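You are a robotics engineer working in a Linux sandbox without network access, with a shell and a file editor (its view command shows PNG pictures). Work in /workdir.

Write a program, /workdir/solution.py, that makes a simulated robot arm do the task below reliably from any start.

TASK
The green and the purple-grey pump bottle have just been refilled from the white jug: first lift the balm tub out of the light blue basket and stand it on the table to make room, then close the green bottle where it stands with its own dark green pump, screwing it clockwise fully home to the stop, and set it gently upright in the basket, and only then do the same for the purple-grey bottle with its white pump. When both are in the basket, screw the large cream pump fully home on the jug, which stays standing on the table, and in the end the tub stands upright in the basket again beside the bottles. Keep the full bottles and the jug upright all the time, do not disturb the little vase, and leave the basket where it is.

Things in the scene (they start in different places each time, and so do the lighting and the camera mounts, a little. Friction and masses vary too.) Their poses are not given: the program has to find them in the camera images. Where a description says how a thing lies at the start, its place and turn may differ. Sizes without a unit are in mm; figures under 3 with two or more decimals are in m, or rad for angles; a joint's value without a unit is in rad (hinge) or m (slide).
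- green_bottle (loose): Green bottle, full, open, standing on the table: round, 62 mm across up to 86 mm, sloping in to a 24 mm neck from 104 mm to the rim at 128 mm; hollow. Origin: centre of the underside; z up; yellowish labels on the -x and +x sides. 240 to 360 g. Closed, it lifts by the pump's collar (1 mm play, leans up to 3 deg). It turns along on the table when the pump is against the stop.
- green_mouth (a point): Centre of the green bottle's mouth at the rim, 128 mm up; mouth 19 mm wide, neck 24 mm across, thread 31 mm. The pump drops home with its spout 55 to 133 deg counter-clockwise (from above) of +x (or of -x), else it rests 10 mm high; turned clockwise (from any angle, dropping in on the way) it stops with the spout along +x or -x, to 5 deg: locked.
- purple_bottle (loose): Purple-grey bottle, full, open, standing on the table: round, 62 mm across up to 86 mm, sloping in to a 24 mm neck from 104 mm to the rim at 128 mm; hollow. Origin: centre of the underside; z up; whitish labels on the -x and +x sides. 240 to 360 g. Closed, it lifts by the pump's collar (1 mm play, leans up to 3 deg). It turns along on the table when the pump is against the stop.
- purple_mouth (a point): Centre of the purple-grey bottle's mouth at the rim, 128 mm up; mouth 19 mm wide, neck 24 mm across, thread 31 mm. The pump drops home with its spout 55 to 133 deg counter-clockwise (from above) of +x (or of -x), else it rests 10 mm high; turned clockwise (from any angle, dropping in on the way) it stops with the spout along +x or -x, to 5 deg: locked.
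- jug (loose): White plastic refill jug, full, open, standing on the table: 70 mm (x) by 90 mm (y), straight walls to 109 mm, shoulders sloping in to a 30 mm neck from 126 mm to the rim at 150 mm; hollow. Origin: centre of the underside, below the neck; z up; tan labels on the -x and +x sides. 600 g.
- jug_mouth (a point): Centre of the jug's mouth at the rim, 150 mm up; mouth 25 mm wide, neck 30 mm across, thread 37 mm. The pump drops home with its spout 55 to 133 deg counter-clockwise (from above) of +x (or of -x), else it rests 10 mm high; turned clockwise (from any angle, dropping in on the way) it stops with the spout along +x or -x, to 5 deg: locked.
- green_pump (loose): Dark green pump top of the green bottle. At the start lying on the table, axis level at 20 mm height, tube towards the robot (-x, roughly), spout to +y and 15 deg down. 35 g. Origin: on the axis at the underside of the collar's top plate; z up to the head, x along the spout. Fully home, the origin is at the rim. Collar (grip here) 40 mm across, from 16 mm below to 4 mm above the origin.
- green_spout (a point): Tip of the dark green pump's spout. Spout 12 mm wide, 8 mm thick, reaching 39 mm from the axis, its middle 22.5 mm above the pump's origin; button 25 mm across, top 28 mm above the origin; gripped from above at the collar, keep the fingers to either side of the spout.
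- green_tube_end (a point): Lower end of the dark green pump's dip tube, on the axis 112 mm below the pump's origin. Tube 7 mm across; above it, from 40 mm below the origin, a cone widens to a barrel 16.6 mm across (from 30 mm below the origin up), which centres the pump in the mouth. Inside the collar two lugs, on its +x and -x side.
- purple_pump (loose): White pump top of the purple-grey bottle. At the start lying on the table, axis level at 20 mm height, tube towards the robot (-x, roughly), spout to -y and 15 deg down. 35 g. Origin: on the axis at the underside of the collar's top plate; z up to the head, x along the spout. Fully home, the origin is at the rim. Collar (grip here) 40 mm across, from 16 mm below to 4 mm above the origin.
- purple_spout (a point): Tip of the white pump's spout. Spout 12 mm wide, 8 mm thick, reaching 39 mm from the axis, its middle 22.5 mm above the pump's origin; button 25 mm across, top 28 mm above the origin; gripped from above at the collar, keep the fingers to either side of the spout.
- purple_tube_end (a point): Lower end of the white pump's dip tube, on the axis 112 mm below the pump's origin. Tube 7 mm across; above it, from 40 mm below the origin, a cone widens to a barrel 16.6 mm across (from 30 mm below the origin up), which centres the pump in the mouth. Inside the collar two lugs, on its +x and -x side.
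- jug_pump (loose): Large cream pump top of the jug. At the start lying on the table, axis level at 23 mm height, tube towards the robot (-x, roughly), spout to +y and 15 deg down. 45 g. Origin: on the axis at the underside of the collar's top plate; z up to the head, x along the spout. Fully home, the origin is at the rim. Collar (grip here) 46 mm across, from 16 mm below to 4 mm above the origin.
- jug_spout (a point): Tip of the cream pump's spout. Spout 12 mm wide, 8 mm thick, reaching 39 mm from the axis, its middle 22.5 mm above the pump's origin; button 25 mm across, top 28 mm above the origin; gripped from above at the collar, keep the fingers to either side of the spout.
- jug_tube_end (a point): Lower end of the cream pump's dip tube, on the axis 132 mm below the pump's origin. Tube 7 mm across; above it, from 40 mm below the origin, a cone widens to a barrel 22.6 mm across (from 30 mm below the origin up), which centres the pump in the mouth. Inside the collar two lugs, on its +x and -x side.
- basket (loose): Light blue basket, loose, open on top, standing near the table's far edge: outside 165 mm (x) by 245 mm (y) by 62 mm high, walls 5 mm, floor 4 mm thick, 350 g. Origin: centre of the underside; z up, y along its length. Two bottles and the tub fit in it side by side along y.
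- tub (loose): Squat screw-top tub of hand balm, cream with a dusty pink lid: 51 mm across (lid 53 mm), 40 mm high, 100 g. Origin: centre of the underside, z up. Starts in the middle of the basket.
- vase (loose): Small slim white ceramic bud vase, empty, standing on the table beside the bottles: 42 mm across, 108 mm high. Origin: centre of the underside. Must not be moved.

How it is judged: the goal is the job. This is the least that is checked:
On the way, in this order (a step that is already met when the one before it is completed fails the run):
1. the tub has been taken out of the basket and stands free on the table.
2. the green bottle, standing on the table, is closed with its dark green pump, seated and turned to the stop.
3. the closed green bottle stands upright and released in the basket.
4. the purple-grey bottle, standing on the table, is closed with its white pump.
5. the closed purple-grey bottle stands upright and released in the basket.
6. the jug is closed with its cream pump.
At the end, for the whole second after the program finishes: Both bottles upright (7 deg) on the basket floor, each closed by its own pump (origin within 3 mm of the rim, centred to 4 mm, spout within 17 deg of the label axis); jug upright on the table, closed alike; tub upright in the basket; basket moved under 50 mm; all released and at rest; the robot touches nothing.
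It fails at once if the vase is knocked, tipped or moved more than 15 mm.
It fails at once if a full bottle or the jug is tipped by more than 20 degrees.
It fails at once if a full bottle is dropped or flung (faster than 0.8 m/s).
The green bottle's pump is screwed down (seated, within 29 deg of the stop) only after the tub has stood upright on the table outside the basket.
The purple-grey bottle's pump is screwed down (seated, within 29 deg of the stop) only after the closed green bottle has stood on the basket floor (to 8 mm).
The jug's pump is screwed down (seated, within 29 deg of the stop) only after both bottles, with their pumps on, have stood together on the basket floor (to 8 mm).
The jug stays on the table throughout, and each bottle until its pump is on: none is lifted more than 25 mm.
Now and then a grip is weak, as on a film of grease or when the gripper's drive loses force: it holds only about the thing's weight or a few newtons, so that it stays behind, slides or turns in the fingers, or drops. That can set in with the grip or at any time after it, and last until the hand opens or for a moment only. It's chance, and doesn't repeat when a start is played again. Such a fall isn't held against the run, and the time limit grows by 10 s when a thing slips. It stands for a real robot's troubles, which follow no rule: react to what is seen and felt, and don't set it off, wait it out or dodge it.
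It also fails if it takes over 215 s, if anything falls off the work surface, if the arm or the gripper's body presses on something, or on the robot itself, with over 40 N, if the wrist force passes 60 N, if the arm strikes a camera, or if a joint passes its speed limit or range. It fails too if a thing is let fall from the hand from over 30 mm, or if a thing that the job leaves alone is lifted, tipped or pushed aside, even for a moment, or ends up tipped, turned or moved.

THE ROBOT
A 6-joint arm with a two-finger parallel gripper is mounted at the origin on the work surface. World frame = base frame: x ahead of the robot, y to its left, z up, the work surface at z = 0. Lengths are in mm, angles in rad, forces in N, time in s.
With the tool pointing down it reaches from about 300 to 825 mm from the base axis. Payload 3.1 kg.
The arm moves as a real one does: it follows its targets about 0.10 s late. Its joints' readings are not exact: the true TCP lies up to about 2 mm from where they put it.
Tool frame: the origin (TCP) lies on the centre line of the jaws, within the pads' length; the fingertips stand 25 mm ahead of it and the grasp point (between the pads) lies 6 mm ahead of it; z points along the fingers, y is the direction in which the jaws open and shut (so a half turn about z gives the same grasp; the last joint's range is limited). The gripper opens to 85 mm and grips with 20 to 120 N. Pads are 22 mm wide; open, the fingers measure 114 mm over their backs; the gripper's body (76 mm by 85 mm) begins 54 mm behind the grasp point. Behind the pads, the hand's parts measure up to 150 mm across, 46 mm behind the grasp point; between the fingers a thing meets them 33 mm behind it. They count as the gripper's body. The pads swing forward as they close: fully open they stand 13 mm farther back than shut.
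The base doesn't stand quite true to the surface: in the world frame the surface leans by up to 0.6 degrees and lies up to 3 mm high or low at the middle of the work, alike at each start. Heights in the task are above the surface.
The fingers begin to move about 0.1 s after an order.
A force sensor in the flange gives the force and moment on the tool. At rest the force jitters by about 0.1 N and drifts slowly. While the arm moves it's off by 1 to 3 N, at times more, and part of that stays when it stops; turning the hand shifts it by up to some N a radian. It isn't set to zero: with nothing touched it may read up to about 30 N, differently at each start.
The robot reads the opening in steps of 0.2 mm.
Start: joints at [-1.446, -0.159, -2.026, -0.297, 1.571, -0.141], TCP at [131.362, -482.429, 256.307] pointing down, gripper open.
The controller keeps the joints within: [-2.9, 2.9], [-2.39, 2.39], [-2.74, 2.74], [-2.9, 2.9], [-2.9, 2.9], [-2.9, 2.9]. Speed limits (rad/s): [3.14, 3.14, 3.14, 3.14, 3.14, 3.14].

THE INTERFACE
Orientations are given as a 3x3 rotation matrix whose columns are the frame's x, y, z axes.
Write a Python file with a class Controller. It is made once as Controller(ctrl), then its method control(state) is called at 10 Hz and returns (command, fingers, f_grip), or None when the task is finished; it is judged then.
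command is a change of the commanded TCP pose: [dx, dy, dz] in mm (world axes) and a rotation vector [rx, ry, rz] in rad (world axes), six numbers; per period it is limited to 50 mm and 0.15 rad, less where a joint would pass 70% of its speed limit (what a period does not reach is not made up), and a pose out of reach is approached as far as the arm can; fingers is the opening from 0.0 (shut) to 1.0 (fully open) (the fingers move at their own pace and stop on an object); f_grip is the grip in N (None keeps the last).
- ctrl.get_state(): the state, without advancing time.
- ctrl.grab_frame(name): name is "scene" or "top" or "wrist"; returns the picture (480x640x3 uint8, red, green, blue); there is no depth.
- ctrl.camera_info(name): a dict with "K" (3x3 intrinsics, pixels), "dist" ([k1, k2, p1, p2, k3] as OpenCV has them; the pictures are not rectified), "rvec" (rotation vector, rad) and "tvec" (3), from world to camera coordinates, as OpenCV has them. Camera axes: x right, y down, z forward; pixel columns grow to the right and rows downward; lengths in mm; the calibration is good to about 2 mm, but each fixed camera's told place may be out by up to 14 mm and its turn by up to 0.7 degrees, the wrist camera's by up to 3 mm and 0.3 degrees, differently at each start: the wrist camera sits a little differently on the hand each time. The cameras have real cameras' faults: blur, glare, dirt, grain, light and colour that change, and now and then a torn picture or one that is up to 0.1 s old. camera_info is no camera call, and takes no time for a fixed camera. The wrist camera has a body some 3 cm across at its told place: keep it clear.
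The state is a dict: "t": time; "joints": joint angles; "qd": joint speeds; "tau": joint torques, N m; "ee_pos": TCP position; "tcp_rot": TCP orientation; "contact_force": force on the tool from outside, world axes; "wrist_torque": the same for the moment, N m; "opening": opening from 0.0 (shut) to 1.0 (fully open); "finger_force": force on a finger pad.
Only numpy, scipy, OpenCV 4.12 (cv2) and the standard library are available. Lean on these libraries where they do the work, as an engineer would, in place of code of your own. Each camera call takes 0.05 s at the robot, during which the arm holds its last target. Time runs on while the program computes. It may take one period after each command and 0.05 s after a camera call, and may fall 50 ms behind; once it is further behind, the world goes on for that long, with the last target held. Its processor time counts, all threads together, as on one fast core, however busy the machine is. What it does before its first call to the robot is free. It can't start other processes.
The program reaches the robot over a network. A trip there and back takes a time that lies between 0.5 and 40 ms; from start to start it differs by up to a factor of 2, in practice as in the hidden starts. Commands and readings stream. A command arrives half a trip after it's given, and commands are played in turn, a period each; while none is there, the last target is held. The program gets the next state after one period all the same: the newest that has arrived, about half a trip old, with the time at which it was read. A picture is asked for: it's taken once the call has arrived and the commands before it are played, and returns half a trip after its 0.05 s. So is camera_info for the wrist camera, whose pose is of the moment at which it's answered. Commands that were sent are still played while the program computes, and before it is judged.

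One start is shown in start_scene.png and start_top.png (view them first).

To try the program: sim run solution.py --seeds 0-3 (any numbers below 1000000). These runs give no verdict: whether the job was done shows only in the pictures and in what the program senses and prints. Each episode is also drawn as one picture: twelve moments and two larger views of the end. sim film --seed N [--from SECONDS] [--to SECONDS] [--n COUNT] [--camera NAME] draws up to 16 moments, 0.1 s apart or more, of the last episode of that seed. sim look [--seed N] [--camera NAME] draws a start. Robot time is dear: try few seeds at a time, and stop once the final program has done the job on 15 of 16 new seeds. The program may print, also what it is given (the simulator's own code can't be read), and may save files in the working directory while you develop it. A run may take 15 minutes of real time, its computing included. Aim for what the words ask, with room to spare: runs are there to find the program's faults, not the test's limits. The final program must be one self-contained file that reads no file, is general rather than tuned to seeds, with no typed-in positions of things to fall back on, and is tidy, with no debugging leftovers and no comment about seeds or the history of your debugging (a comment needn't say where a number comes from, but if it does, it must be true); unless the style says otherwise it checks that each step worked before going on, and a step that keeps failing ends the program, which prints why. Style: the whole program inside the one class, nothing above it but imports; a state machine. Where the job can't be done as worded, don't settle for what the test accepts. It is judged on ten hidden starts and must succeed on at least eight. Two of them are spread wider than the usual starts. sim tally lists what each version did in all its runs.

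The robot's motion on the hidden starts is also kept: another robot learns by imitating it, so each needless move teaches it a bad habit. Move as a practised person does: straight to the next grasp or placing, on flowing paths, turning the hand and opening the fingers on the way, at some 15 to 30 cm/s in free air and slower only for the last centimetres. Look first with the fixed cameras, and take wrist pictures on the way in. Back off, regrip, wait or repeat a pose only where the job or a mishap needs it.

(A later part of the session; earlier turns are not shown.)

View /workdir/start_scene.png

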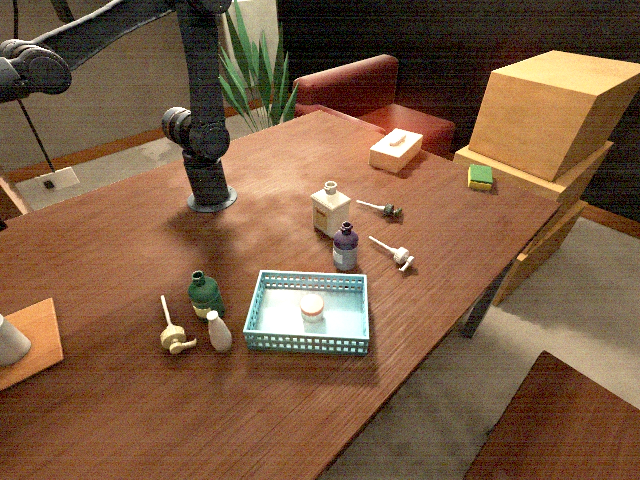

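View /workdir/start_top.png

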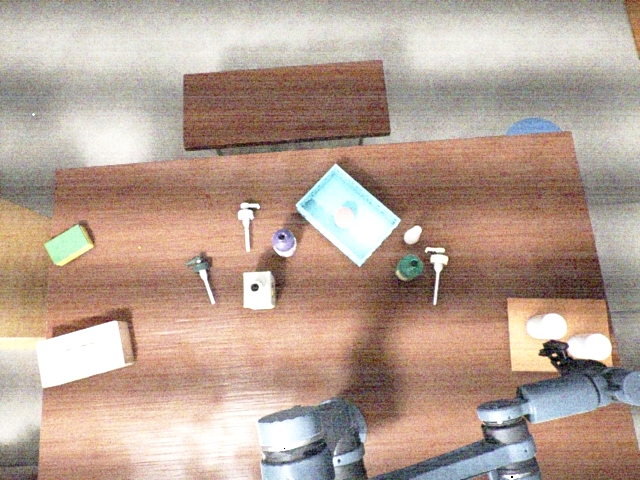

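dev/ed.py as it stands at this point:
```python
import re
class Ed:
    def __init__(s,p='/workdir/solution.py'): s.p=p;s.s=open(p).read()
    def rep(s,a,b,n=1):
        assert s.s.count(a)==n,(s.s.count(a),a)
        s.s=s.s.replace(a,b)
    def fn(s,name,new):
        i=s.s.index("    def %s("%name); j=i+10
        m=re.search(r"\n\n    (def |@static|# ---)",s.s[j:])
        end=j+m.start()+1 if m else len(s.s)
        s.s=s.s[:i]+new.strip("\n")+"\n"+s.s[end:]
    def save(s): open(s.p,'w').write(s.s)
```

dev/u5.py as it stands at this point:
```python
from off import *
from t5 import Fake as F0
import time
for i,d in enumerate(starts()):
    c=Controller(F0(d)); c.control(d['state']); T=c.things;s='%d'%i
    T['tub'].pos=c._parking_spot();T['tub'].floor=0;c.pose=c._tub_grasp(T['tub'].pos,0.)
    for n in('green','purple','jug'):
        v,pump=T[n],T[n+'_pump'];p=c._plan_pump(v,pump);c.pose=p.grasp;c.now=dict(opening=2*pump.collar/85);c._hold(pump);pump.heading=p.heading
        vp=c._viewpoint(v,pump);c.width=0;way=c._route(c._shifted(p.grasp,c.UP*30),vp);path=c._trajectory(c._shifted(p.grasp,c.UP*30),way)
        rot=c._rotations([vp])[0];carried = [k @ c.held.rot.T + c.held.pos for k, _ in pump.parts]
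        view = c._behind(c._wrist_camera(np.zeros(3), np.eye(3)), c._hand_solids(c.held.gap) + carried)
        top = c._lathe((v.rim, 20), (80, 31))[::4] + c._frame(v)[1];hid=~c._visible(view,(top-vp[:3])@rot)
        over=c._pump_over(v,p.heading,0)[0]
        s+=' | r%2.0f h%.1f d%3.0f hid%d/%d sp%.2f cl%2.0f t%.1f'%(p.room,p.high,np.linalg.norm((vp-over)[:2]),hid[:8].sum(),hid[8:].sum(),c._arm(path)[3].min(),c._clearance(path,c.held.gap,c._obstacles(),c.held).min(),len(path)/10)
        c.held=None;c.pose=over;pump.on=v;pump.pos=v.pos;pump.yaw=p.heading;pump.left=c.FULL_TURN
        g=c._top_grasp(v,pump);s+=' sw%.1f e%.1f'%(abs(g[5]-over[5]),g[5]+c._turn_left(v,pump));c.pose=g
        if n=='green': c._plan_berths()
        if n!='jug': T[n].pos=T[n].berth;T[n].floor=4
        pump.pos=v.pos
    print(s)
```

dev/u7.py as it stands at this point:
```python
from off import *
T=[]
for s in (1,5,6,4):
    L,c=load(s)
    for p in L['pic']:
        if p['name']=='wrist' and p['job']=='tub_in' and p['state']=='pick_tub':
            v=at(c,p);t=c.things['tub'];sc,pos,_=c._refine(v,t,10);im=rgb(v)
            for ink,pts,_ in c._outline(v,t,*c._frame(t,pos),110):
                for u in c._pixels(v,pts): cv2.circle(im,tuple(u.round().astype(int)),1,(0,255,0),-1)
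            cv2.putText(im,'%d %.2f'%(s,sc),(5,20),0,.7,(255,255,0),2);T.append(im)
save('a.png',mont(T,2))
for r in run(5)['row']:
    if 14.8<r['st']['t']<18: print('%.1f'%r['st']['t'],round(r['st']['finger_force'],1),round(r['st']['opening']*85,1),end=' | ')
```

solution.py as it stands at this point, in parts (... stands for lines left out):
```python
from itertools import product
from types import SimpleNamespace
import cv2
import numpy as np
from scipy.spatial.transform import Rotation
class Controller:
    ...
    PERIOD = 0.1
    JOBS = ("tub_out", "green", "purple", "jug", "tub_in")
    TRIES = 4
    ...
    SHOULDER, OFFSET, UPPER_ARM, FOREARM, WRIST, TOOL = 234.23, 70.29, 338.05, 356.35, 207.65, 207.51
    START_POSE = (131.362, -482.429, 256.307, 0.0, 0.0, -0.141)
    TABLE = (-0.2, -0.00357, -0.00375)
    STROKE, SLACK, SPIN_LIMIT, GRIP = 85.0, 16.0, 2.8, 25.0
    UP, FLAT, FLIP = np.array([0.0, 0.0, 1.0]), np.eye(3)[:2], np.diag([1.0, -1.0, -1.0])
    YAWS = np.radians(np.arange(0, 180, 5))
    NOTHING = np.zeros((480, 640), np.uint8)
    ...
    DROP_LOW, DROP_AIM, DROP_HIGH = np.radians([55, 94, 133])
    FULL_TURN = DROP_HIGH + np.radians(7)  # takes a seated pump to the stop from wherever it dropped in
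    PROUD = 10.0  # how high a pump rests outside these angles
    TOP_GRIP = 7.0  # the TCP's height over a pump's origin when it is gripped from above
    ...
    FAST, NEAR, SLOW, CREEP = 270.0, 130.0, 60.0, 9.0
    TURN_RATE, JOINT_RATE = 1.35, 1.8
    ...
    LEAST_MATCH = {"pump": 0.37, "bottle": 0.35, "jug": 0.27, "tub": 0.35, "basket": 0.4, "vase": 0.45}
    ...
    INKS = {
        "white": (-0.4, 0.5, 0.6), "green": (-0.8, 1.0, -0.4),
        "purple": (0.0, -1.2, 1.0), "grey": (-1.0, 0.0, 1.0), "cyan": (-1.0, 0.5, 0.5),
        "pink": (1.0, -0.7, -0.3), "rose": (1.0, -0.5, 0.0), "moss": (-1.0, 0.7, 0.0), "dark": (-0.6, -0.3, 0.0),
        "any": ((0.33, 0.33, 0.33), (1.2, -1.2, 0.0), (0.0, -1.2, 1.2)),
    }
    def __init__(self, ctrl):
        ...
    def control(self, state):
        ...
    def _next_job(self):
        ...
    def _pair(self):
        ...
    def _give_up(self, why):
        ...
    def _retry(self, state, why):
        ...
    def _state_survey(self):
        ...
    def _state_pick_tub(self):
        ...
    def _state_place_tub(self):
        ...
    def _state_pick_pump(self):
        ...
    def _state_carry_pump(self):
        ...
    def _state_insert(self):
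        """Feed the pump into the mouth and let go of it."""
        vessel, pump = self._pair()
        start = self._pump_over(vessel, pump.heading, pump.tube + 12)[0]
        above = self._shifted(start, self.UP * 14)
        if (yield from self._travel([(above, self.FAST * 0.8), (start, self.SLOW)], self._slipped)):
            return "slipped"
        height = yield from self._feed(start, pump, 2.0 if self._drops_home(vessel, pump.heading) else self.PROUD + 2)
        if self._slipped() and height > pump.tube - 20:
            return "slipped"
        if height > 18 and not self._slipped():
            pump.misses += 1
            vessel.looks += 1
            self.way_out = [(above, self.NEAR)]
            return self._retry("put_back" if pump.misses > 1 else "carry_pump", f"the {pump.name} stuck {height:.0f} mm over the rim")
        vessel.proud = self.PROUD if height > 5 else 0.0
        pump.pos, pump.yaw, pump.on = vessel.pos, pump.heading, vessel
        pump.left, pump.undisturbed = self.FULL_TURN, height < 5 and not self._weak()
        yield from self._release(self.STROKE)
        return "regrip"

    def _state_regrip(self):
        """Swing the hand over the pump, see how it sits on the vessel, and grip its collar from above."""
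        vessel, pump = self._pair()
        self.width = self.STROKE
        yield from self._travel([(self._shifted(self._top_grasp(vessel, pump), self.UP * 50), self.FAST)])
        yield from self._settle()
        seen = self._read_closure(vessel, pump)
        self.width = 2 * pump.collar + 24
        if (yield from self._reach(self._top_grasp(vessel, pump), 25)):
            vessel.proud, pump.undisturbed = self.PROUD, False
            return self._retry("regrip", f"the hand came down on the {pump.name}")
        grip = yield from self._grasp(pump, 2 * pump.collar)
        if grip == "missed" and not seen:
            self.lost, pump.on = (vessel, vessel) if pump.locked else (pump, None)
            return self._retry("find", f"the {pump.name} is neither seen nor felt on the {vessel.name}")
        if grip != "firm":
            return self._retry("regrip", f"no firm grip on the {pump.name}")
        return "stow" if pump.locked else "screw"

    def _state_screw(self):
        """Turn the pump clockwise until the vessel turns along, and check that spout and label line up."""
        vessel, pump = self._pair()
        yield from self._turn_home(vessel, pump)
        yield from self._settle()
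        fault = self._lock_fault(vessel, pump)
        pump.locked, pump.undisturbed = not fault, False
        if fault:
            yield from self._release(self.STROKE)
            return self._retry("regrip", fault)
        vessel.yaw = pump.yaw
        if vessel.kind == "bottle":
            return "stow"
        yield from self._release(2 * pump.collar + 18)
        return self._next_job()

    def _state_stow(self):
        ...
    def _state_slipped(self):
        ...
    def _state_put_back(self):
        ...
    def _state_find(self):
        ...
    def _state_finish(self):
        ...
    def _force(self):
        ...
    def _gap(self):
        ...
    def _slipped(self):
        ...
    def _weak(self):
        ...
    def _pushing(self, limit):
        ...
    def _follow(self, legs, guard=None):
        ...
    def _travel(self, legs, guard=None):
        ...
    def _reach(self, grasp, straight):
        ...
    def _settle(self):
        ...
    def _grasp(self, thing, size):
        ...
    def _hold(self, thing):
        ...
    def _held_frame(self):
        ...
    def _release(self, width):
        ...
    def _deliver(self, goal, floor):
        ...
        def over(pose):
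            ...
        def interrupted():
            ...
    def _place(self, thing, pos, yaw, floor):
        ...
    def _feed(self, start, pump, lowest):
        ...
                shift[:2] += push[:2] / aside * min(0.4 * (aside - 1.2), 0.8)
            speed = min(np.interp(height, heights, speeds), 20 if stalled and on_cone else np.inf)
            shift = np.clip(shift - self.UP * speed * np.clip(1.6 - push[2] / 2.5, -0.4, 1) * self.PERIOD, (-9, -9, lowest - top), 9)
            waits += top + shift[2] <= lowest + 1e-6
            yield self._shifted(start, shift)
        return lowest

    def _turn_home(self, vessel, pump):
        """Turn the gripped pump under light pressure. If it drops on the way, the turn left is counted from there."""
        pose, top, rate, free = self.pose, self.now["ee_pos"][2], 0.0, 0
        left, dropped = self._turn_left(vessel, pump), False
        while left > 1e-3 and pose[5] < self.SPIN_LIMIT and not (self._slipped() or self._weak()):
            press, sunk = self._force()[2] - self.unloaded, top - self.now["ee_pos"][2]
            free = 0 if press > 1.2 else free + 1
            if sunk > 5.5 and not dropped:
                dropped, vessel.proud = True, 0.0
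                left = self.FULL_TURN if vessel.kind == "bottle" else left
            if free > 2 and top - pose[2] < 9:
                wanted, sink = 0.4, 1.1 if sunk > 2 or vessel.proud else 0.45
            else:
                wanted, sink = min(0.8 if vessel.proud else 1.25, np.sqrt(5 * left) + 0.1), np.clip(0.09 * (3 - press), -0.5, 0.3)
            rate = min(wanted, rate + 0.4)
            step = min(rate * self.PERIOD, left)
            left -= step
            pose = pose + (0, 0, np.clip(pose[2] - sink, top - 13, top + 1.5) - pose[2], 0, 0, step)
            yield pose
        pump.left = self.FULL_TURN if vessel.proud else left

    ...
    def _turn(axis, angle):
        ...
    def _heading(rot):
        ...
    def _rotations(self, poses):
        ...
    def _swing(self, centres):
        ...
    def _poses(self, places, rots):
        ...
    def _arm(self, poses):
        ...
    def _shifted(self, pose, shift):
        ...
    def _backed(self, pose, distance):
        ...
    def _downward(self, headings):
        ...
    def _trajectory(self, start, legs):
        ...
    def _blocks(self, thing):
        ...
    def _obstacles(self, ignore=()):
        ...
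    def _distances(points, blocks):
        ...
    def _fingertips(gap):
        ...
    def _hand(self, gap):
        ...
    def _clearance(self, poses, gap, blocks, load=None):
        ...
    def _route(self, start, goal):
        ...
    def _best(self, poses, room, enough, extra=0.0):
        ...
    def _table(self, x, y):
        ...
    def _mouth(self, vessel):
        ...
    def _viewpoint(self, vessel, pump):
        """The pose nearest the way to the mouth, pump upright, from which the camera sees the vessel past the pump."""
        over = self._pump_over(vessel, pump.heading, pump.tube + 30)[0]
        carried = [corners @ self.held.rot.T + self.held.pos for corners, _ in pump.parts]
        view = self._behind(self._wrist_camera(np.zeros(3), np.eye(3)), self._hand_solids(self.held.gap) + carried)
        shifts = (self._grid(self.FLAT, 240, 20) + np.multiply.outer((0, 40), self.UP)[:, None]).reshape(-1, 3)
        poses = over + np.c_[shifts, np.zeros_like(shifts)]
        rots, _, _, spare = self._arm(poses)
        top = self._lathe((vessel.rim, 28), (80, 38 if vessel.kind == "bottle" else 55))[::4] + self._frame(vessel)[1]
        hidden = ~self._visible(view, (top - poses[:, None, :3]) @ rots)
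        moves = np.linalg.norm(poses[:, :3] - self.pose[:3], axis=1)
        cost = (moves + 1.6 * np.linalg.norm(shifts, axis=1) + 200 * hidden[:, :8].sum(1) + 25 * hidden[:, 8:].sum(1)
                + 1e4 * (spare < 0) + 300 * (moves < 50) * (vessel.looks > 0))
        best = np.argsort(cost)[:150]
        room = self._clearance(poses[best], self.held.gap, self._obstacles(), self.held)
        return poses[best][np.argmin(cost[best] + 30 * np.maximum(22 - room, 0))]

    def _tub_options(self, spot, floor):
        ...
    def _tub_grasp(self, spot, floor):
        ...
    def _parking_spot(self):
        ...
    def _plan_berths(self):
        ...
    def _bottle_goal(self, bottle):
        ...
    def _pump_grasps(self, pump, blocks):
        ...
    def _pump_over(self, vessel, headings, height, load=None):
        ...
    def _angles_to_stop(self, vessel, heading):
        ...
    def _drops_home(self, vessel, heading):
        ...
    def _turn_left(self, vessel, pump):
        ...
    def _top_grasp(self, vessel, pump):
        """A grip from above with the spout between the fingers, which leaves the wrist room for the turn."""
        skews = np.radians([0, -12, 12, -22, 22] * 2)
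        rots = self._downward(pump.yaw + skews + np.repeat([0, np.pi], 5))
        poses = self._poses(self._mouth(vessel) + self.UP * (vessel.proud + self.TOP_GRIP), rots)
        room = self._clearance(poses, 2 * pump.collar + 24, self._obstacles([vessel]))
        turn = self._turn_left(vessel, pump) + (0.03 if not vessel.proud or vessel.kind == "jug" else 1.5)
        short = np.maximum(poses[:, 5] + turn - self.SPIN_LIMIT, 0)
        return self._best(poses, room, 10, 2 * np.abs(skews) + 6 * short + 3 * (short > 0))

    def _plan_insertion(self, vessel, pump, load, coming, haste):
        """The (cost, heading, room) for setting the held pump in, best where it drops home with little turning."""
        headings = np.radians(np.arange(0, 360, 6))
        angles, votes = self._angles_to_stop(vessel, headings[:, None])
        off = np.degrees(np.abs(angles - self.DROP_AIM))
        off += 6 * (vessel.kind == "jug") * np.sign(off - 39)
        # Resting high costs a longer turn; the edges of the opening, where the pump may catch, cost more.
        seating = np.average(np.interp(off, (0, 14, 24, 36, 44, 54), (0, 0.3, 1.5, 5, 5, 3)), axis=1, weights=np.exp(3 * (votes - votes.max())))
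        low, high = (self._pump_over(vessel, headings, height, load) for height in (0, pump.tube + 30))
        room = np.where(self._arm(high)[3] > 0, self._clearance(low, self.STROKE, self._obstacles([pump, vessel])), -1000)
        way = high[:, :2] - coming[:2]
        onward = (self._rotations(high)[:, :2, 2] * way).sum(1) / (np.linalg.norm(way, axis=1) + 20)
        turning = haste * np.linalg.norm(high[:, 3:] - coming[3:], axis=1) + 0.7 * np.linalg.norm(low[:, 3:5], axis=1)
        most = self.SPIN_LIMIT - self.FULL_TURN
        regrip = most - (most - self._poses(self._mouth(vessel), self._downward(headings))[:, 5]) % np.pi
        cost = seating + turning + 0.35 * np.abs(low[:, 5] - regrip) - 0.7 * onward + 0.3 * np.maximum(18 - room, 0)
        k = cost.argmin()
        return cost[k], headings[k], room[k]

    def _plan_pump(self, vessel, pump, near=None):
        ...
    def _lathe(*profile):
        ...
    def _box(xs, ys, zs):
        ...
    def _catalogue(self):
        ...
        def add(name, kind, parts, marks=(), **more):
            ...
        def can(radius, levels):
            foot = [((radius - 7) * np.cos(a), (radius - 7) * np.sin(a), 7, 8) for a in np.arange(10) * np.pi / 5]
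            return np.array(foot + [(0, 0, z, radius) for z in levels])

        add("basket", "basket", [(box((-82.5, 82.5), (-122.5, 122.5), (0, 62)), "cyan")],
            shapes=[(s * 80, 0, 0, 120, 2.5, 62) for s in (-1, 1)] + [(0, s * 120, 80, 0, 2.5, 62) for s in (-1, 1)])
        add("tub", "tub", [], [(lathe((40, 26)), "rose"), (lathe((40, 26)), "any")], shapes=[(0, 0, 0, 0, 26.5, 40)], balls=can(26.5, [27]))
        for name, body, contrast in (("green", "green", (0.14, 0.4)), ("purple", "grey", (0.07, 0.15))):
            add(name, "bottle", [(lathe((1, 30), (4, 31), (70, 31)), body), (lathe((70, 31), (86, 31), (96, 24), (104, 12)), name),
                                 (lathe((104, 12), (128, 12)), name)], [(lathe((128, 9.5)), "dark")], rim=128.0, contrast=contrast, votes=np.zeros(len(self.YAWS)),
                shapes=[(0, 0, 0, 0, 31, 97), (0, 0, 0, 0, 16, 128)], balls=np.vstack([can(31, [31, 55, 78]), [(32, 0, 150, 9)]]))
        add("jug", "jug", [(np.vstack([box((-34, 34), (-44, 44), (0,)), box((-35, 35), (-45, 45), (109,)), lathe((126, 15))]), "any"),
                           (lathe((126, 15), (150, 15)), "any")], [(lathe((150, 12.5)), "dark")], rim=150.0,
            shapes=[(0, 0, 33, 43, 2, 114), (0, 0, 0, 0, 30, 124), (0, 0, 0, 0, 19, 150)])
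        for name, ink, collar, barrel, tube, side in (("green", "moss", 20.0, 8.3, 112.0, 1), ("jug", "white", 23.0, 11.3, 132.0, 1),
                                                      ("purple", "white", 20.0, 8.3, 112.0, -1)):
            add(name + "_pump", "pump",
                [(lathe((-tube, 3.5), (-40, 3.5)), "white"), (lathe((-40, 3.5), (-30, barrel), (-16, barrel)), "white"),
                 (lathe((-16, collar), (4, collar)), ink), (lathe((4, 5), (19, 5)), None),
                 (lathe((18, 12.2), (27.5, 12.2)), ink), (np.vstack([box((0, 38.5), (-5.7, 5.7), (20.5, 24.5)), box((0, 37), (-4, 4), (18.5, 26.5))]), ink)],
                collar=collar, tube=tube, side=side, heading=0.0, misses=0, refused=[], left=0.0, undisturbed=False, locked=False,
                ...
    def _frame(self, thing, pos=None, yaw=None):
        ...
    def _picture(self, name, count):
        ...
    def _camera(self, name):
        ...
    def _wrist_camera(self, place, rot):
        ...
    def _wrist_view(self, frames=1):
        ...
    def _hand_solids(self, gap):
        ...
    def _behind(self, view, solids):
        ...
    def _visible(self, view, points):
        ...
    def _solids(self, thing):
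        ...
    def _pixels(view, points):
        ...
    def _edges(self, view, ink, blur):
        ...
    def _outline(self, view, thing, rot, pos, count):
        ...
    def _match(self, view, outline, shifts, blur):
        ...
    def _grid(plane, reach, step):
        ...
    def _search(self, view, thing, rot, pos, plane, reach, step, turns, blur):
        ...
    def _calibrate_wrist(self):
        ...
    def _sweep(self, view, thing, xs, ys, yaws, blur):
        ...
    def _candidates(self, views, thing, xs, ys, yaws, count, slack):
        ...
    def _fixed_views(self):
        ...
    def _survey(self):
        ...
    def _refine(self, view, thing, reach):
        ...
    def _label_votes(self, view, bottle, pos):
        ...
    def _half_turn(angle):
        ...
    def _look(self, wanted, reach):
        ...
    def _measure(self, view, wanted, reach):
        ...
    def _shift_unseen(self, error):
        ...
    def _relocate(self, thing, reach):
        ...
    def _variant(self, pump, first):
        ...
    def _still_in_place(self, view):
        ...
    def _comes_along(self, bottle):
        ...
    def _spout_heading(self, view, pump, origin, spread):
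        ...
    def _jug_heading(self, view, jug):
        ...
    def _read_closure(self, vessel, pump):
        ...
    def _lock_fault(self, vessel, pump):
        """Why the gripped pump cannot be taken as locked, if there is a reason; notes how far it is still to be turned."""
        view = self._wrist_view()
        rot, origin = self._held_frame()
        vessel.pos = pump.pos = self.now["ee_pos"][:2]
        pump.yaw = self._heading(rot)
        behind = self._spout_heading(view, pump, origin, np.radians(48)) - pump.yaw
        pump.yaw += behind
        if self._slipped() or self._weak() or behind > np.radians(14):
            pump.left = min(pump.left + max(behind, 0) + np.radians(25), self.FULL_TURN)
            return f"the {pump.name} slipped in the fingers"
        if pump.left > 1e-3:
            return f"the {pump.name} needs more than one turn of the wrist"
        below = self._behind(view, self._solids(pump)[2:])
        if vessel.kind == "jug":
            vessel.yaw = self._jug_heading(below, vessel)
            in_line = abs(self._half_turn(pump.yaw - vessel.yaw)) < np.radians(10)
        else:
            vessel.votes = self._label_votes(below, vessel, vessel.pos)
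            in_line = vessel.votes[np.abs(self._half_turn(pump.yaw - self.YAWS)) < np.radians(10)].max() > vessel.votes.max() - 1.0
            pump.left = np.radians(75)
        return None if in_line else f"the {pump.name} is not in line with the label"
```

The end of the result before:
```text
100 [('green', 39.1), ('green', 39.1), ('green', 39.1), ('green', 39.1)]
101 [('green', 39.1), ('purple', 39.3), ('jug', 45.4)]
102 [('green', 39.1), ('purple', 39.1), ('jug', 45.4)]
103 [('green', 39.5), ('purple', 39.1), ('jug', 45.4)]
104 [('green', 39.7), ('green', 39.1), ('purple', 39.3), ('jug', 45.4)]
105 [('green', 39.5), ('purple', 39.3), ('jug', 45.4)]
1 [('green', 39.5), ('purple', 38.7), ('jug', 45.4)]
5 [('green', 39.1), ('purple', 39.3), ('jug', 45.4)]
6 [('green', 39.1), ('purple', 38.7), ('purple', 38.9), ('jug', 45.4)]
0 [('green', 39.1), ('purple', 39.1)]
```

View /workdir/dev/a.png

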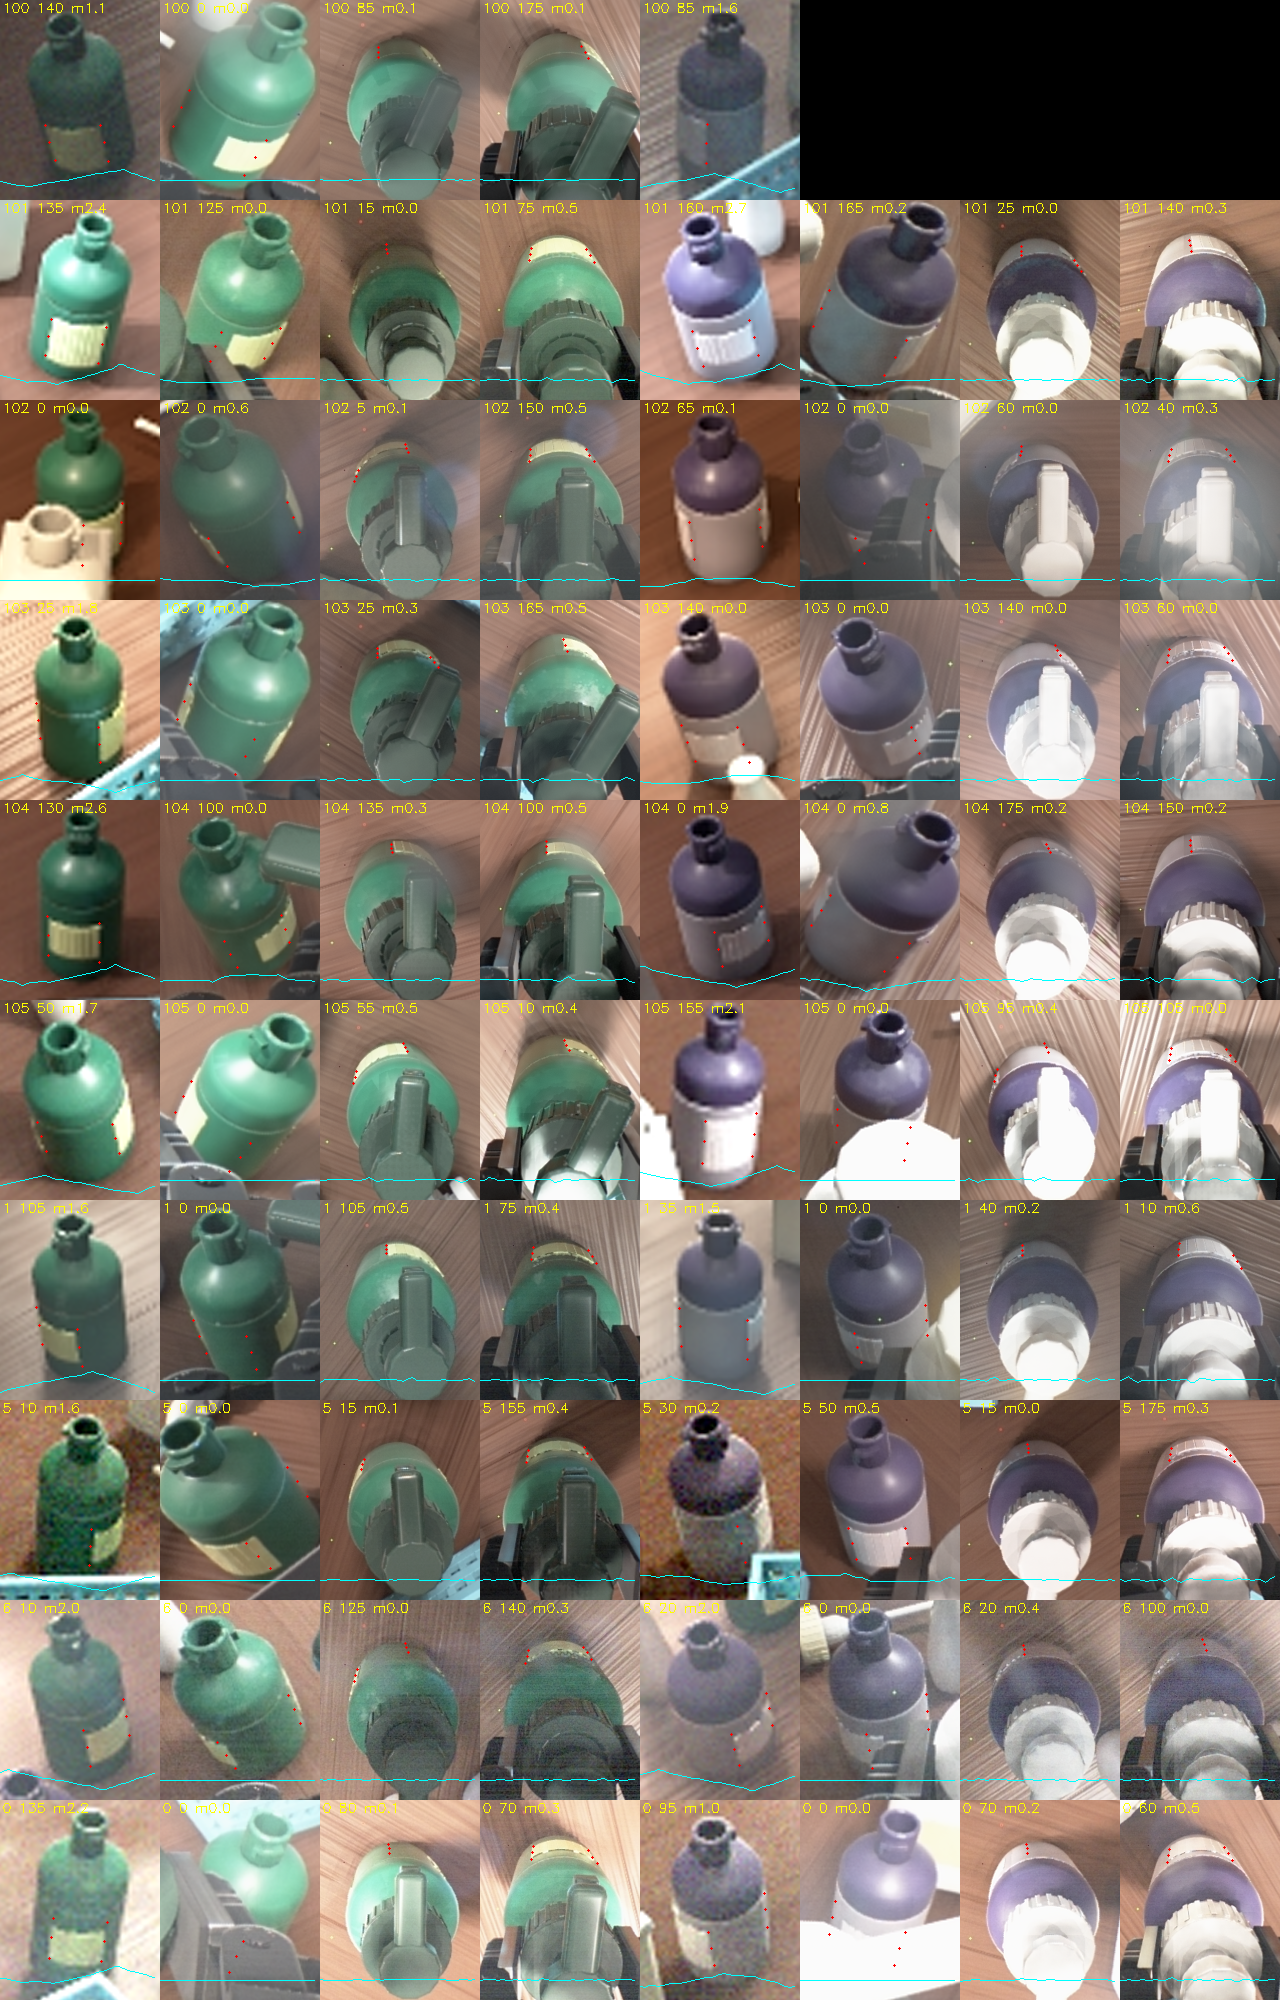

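```bash
cd /workdir/dev; python3 - <<'E'
from ed import Ed
e=Ed();rep,fn=e.rep,e.fn
rep("TRIES = 4","TRIES = 5")
rep('''        height = yield from self._feed(start, pump, 2.0 if self._drops_home(vessel, pump.heading) else self.PROUD + 2)
''','''        lowest = 2.0 if self._drops_home(vessel, pump.heading) else self.PROUD + 2
        height = yield from self._feed(start, pump, lowest)
''')
rep("self.FULL_TURN, height < 5 and not self._weak()","self.FULL_TURN, height == lowest and not self._weak()")
rep('''        return "stow" if pump.locked else "screw"
''','''        return "stow" if pump.locked else "seat" if vessel.proud else "screw"

    def _state_seat(self):
        """Ease a pump that rests high off the thread, turn it to where it should drop in, and lower it."""
        vessel, pump = self._pair()
        rest, swing = self.pose, min(self._turn_to_drop(vessel, pump), self.SPIN_LIMIT - self.pose[5])
        yield from self._follow([(rest + (0, 0, 2.5, 0, 0, share * swing), self.SLOW / 4) for share in (0.05, 1)])
        yield from self._settle()
        yield from self._follow([(rest + (0, 0, -9, 0, 0, swing), self.SLOW / 4)], self._pushing(2.5))
        pump.yaw = self._heading(self._held_frame()[0])
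        if rest[2] - self.now["ee_pos"][2] > 5.5:
            vessel.proud, pump.left = 0.0, self.FULL_TURN
            if pump.undisturbed and self.pose[5] + self._turn_left(vessel, pump) < self.SPIN_LIMIT:
                return "screw"
        pump.undisturbed = False
        yield from self._release(self.STROKE)
        return self._retry("regrip", f"the {pump.name} " + ("has not dropped in" if vessel.proud else "needs a fresh grip"))
''')
fn("_turn_home",'''
    def _turn_home(self, vessel, pump):
        """Turn the gripped pump under light pressure, as far as is left and as the wrist and the grip allow."""
        pose, level, rate = self.pose, self.pose[2], 0.0
        pump.left = self._turn_left(vessel, pump)
        while pump.left > 1e-3 and pose[5] < self.SPIN_LIMIT and not (self._slipped() or self._weak()):
            sink = np.clip(0.09 * (2.5 - self._force()[2] + self.unloaded), -0.4, 0.3)
            rate = min(1.25, rate + 0.4, np.sqrt(5 * pump.left) + 0.1)
            step = min(rate * self.PERIOD, pump.left, self.SPIN_LIMIT + 0.03 - pose[5])
            pump.left -= step
            pose = np.r_[pose[:2], np.clip(pose[2] - sink, level - 3, level + 1.5), pose[3:5], pose[5] + step]
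            yield pose
''')
fn("_turn_left",'''
    def _turn_to_drop(self, vessel, pump):
        """How far to turn a pump that rests high, and so cannot be within the angles at which it drops."""
        angles, votes = self._angles_to_stop(vessel, pump.yaw)
        likely = angles[np.argmax(votes - 100 * (np.abs(angles - self.DROP_AIM) < np.radians(33)))]
        return np.clip((likely - self.DROP_AIM + 0.5) % np.pi - 0.5, 0.2 if vessel.kind == "jug" else 0.9, 2.2)

    def _turn_left(self, vessel, pump):
        """How far to turn a seated pump: by sight on the jug, and on a round bottle as far as it may at most need."""
        if pump.locked or vessel.kind == "bottle":
            return 0.0 if pump.locked else pump.left
        return max((pump.yaw - vessel.yaw + 0.4) % np.pi - 0.4, 0) + np.radians(10)
''')
rep('''turn = self._turn_left(vessel, pump) + (0.03 if not vessel.proud or vessel.kind == "jug" else 1.5)
        short = np.maximum(poses[:, 5] + turn - self.SPIN_LIMIT, 0)''','''turn = self._turn_to_drop(vessel, pump) + self.FULL_TURN if vessel.proud else self._turn_left(vessel, pump)
        short = np.maximum(poses[:, 5] + turn + 0.03 - self.SPIN_LIMIT, 0)''')
rep("(0, 0.3, 1.5, 5, 5, 3)","(0, 0.3, 1.8, 7, 7, 5)")
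rep("Resting high costs a longer turn;","Resting high costs an extra step;")
rep('''            in_line = vessel.votes[np.abs(self._half_turn(pump.yaw - self.YAWS)) < np.radians(10)].max() > vessel.votes.max() - 1.0
            pump.left = np.radians(75)
''','''            aligned = np.abs(self._half_turn(pump.yaw - self.YAWS)) < np.radians(10)
            in_line = vessel.votes[aligned].max() > vessel.votes.max() - 0.3 - 0.3 * pump.doubts
            pump.left, pump.doubts = np.radians(75), pump.doubts + (not in_line)
''')
rep("heading=0.0, misses=0,","heading=0.0, misses=0, doubts=0,")
rep('''        top = self._lathe((vessel.rim, 28), (80, 38 if vessel.kind == "bottle" else 55))[::4] + self._frame(vessel)[1]
''','''        wall = (80, 55) if vessel.kind == "jug" else (80, 38) if np.ptp(vessel.votes) > 3 else (36, 38)  # unread labels as well
        top = self._lathe((vessel.rim, 28), wall)[::4] + self._frame(vessel)[1]
''')
rep("+ 25 * hidden[:, 8:].sum(1)","+ (105 - wall[0]) * hidden[:, 8:].sum(1)")
e.save()
E
python3 - <<'E'
s=open('u5.py').read().replace("p.high","np.abs(np.degrees(c._angles_to_stop(v,p.heading)[0][c._angles_to_stop(v,p.heading)[1].argmax()])-94)").replace("h%.1f","h%2.0f").replace("s+=' | r","s+=' | t%.0f v%.0f'%(np.degrees(np.arccos(-c._rotations([p.grasp])[0][2,2])),np.ptp(getattr(v,'votes',0)))+' r")
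open('u5.py','w').write(s)
E
python3 u5.py; sed -i 's/for s in (1,5,6,4)/for s in (105,104)/; s/^for r in run(5).*/for r in []:/' u7.py; python3 u7.py
```

View /workdir/dev/a.png

```text
0 | t28 v6 r22 h 7 d172 hid0/5 sp0.21 cl23 t2.0 sw1.3 e2.0 | t28 v5 r39 h 3 d278 hid0/0 sp0.18 cl28 t2.0 sw2.3 e1.9 | t20 v0 r 6 h25 d221 hid0/8 sp0.15 cl12 t2.3 sw1.2 e0.9
1 | t28 v7 r15 h19 d172 hid0/3 sp0.02 cl29 t2.0 sw2.5 e2.1 | t44 v6 r31 h15 d146 hid0/0 sp0.04 cl32 t2.3 sw2.5 e2.7 | t36 v0 r39 h18 d204 hid0/4 sp0.00 cl48 t2.1 sw4.9 e0.1
2 | t44 v6 r24 h 4 d126 hid2/4 sp0.00 cl22 t2.1 sw1.3 e0.8 | t44 v6 r33 h14 d181 hid2/5 sp0.00 cl24 t2.1 sw1.8 e0.0 | t44 v0 r36 h26 d171 hid0/3 sp0.03 cl47 t2.5 sw4.8 e0.3
3 | t36 v0 r 7 h88 d221 hid0/0 sp0.05 cl30 t1.8 sw1.5 e2.0 | t23 v7 r 4 h74 d200 hid0/4 sp0.03 cl22 t2.6 sw2.1 e2.1 | t36 v0 r39 h 7 d170 hid0/5 sp0.02 cl48 t1.7 sw1.3 e1.0
4 | t28 v7 r10 h 0 d206 hid0/2 sp0.24 cl24 t1.7 sw1.4 e2.1 | t36 v4 r36 h23 d228 hid0/0 sp0.16 cl47 t1.8 sw1.8 e1.0 | t44 v0 r36 h27 d165 hid0/3 sp0.03 cl29 t2.6 sw1.4 e0.7
5 | t36 v6 r12 h 4 d228 hid0/4 sp0.03 cl29 t2.4 sw1.1 e0.5 | t36 v4 r36 h12 d190 hid0/0 sp0.12 cl32 t2.7 sw2.6 e2.6 | t36 v0 r39 h27 d221 hid2/7 sp0.05 cl28 t2.4 sw1.3 e0.3
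6 | t36 v7 r30 h 4 d181 hid0/1 sp0.14 cl25 t2.5 sw5.0 e0.1 | t28 v7 r30 h18 d221 hid0/0 sp0.06 cl29 t2.4 sw2.6 e2.6 | t36 v0 r39 h30 d240 hid0/0 sp0.27 cl38 t2.2 sw0.8 e-0.2
7 | t36 v5 r18 h14 d180 hid0/0 sp0.27 cl23 t2.6 sw1.2 e0.2 | t16 v6 r12 h81 d224 hid0/6 sp0.06 cl23 t1.8 sw2.6 e2.3 | t36 v0 r39 h 2 d221 hid0/1 sp0.31 cl48 t1.7 sw1.7 e1.7
8 | t36 v6 r28 h 3 d184 hid0/0 sp0.20 cl48 t1.8 sw0.9 e-0.1 | t36 v7 r 3 h 7 d224 hid0/0 sp0.06 cl48 t1.8 sw1.9 e1.3 | t28 v0 r42 h20 d184 hid0/6 sp0.04 cl47 t2.3 sw2.3 e2.6
9 | t36 v7 r36 h66 d165 hid0/2 sp0.28 cl48 t1.7 sw1.6 e2.2 | t28 v4 r39 h 8 d253 hid0/0 sp0.00 cl29 t2.3 sw1.9 e1.6 | t36 v0 r39 h 7 d247 hid0/0 sp0.31 cl48 t2.0 sw1.7 e1.9
10 | t28 v7 r26 h56 d228 hid0/0 sp0.20 cl27 t2.1 sw1.4 e2.2 | t36 v4 r35 h25 d146 hid0/2 sp0.01 cl31 t3.9 sw2.6 e2.7 | t36 v0 r39 h 1 d241 hid0/0 sp0.24 cl48 t1.8 sw1.6 e1.5
11 | t28 v7 r39 h 4 d206 hid0/0 sp0.20 cl48 t1.9 sw0.6 e-0.3 | t36 v5 r36 h65 d141 hid0/3 sp0.24 cl32 t2.0 sw1.9 e2.4 | t36 v0 r39 h 5 d247 hid0/0 sp0.09 cl48 t1.8 sw1.5 e1.4
12 | t36 v7 r18 h22 d179 hid0/3 sp0.05 cl24 t3.4 sw1.2 e0.5 | t36 v5 r 7 h 5 d161 hid0/4 sp0.13 cl24 t1.7 sw2.1 e1.3 | t44 v0 r32 h23 d160 hid0/4 sp0.01 cl30 t2.8 sw1.4 e0.4
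13 | t44 v7 r25 h 2 d171 hid0/0 sp0.06 cl43 t1.9 sw1.3 e1.4 | t36 v7 r32 h 3 d134 hid0/4 sp0.01 cl30 t3.0 sw1.8 e1.0 | t28 v0 r37 h 8 d268 hid0/2 sp0.18 cl48 t2.0 sw1.9 e1.9
14 | t16 v5 r 2 h10 d228 hid0/7 sp0.02 cl34 t3.1 sw2.6 e2.6 | t36 v6 r29 h 2 d209 hid0/2 sp0.23 cl24 t2.3 sw2.1 e1.6 | t28 v0 r41 h15 d261 hid0/1 sp0.16 cl48 t2.2 sw2.1 e2.4
15 | t36 v6 r36 h 3 d161 hid0/3 sp0.12 cl38 t2.7 sw1.3 e0.3 | t36 v7 r13 h 1 d161 hid0/1 sp0.03 cl40 t2.0 sw1.9 e1.5 | t36 v0 r35 h29 d170 hid0/4 sp0.05 cl45 t2.5 sw4.8 e0.3
16 | t36 v6 r 5 h 1 d220 hid0/0 sp0.26 cl20 t2.5 sw2.0 e2.7 | t45 v7 r 3 h 4 d152 hid0/0 sp0.22 cl14 t2.4 sw2.0 e1.9 | t36 v0 r28 h16 d171 hid0/4 sp0.26 cl34 t2.0 sw1.9 e2.4
17 | t36 v5 r36 h 4 d181 hid0/0 sp0.13 cl38 t2.6 sw1.2 e0.2 | t36 v7 r18 h63 d201 hid0/1 sp0.31 cl37 t1.8 sw2.3 e1.8 | t36 v0 r39 h 5 d243 hid0/0 sp0.05 cl34 t2.1 sw1.4 e1.3
18 | t28 v7 r39 h 1 d216 hid0/0 sp0.24 cl24 t2.0 sw2.0 e2.6 | t28 v3 r39 h23 d165 hid0/3 sp0.11 cl25 t2.2 sw1.1 e2.6 | t36 v0 r39 h 1 d172 hid0/5 sp0.03 cl48 t1.8 sw1.4 e1.2
19 | t28 v7 r30 h11 d184 hid0/4 sp0.20 cl22 t1.8 sw1.3 e1.9 | t36 v5 r36 h 0 d171 hid0/3 sp0.24 cl32 t2.6 sw2.4 e2.1 | t36 v0 r39 h 7 d241 hid0/0 sp0.08 cl48 t1.9 sw1.5 e1.5
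20 | t36 v7 r35 h62 d200 hid0/0 sp0.31 cl48 t1.8 sw1.7 e2.2 | t36 v6 r18 h17 d216 hid0/2 sp0.22 cl26 t2.0 sw2.3 e1.9 | t28 v0 r22 h20 d206 hid0/5 sp0.10 cl36 t2.3 sw1.4 e0.1
21 | t36 v4 r36 h14 d156 hid0/3 sp0.00 cl23 t2.2 sw4.8 e0.4 | t36 v7 r33 h16 d228 hid0/0 sp0.03 cl24 t2.3 sw2.0 e1.4 | t36 v0 r29 h 6 d260 hid0/0 sp0.12 cl30 t2.4 sw2.3 e1.4
22 | t36 v7 r20 h62 d190 hid0/0 sp0.25 cl33 t2.2 sw0.8 e-0.2 | t36 v7 r25 h63 d209 hid0/2 sp0.15 cl48 t1.9 sw2.2 e1.7 | t36 v0 r25 h12 d228 hid0/2 sp0.03 cl48 t2.2 sw2.1 e2.7
23 | t44 v7 r21 h 4 d165 hid0/0 sp0.21 cl30 t1.9 sw1.4 e2.0 | t36 v3 r13 h11 d224 hid0/0 sp0.09 cl19 t2.2 sw1.6 e2.7 | t44 v0 r36 h30 d171 hid0/2 sp0.03 cl47 t2.8 sw4.8 e0.3
24 | t36 v7 r35 h70 d197 hid0/0 sp0.19 cl48 t1.8 sw1.6 e2.2 | t36 v7 r25 h 3 d184 hid0/0 sp0.15 cl35 t2.6 sw1.7 e2.4 | t36 v0 r39 h 8 d228 hid0/1 sp0.25 cl48 t1.9 sw1.8 e2.1
25 | t36 v6 r31 h 2 d201 hid0/0 sp0.02 cl29 t2.7 sw2.3 e1.9 | t36 v6 r30 h 2 d189 hid0/0 sp0.13 cl48 t1.8 sw2.2 e1.9 | t36 v0 r39 h18 d170 hid0/5 sp0.06 cl48 t1.7 sw1.3 e0.7
26 | t36 v6 r13 h 2 d172 hid0/0 sp0.13 cl28 t1.9 sw0.4 e-0.3 | t36 v6 r19 h 9 d181 hid0/0 sp0.15 cl28 t2.4 sw2.4 e2.7 | t36 v0 r35 h 4 d181 hid0/5 sp0.31 cl48 t1.8 sw1.8 e1.8
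27 | t28 v7 r37 h22 d221 hid1/6 sp0.06 cl16 t3.3 sw1.2 e0.2 | t36 v0 r36 h94 d201 hid0/0 sp0.04 cl25 t2.4 sw1.7 e2.6 | t36 v0 r39 h 7 d216 hid2/8 sp0.02 cl24 t3.2 sw1.2 e-0.1
28 | t36 v6 r26 h71 d190 hid0/0 sp0.32 cl48 t1.7 sw1.6 e2.3 | t36 v6 r36 h64 d224 hid0/0 sp0.19 cl24 t1.8 sw2.0 e1.4 | t36 v0 r39 h 7 d241 hid0/0 sp0.27 cl29 t1.9 sw0.7 e-0.7
29 | t36 v7 r31 h74 d201 hid0/0 sp0.22 cl22 t1.8 sw0.7 e-0.3 | t36 v6 r36 h 6 d181 hid0/0 sp0.19 cl29 t3.0 sw2.3 e2.5 | t28 v0 r36 h12 d181 hid0/6 sp0.16 cl25 t2.3 sw0.8 e-0.4
```

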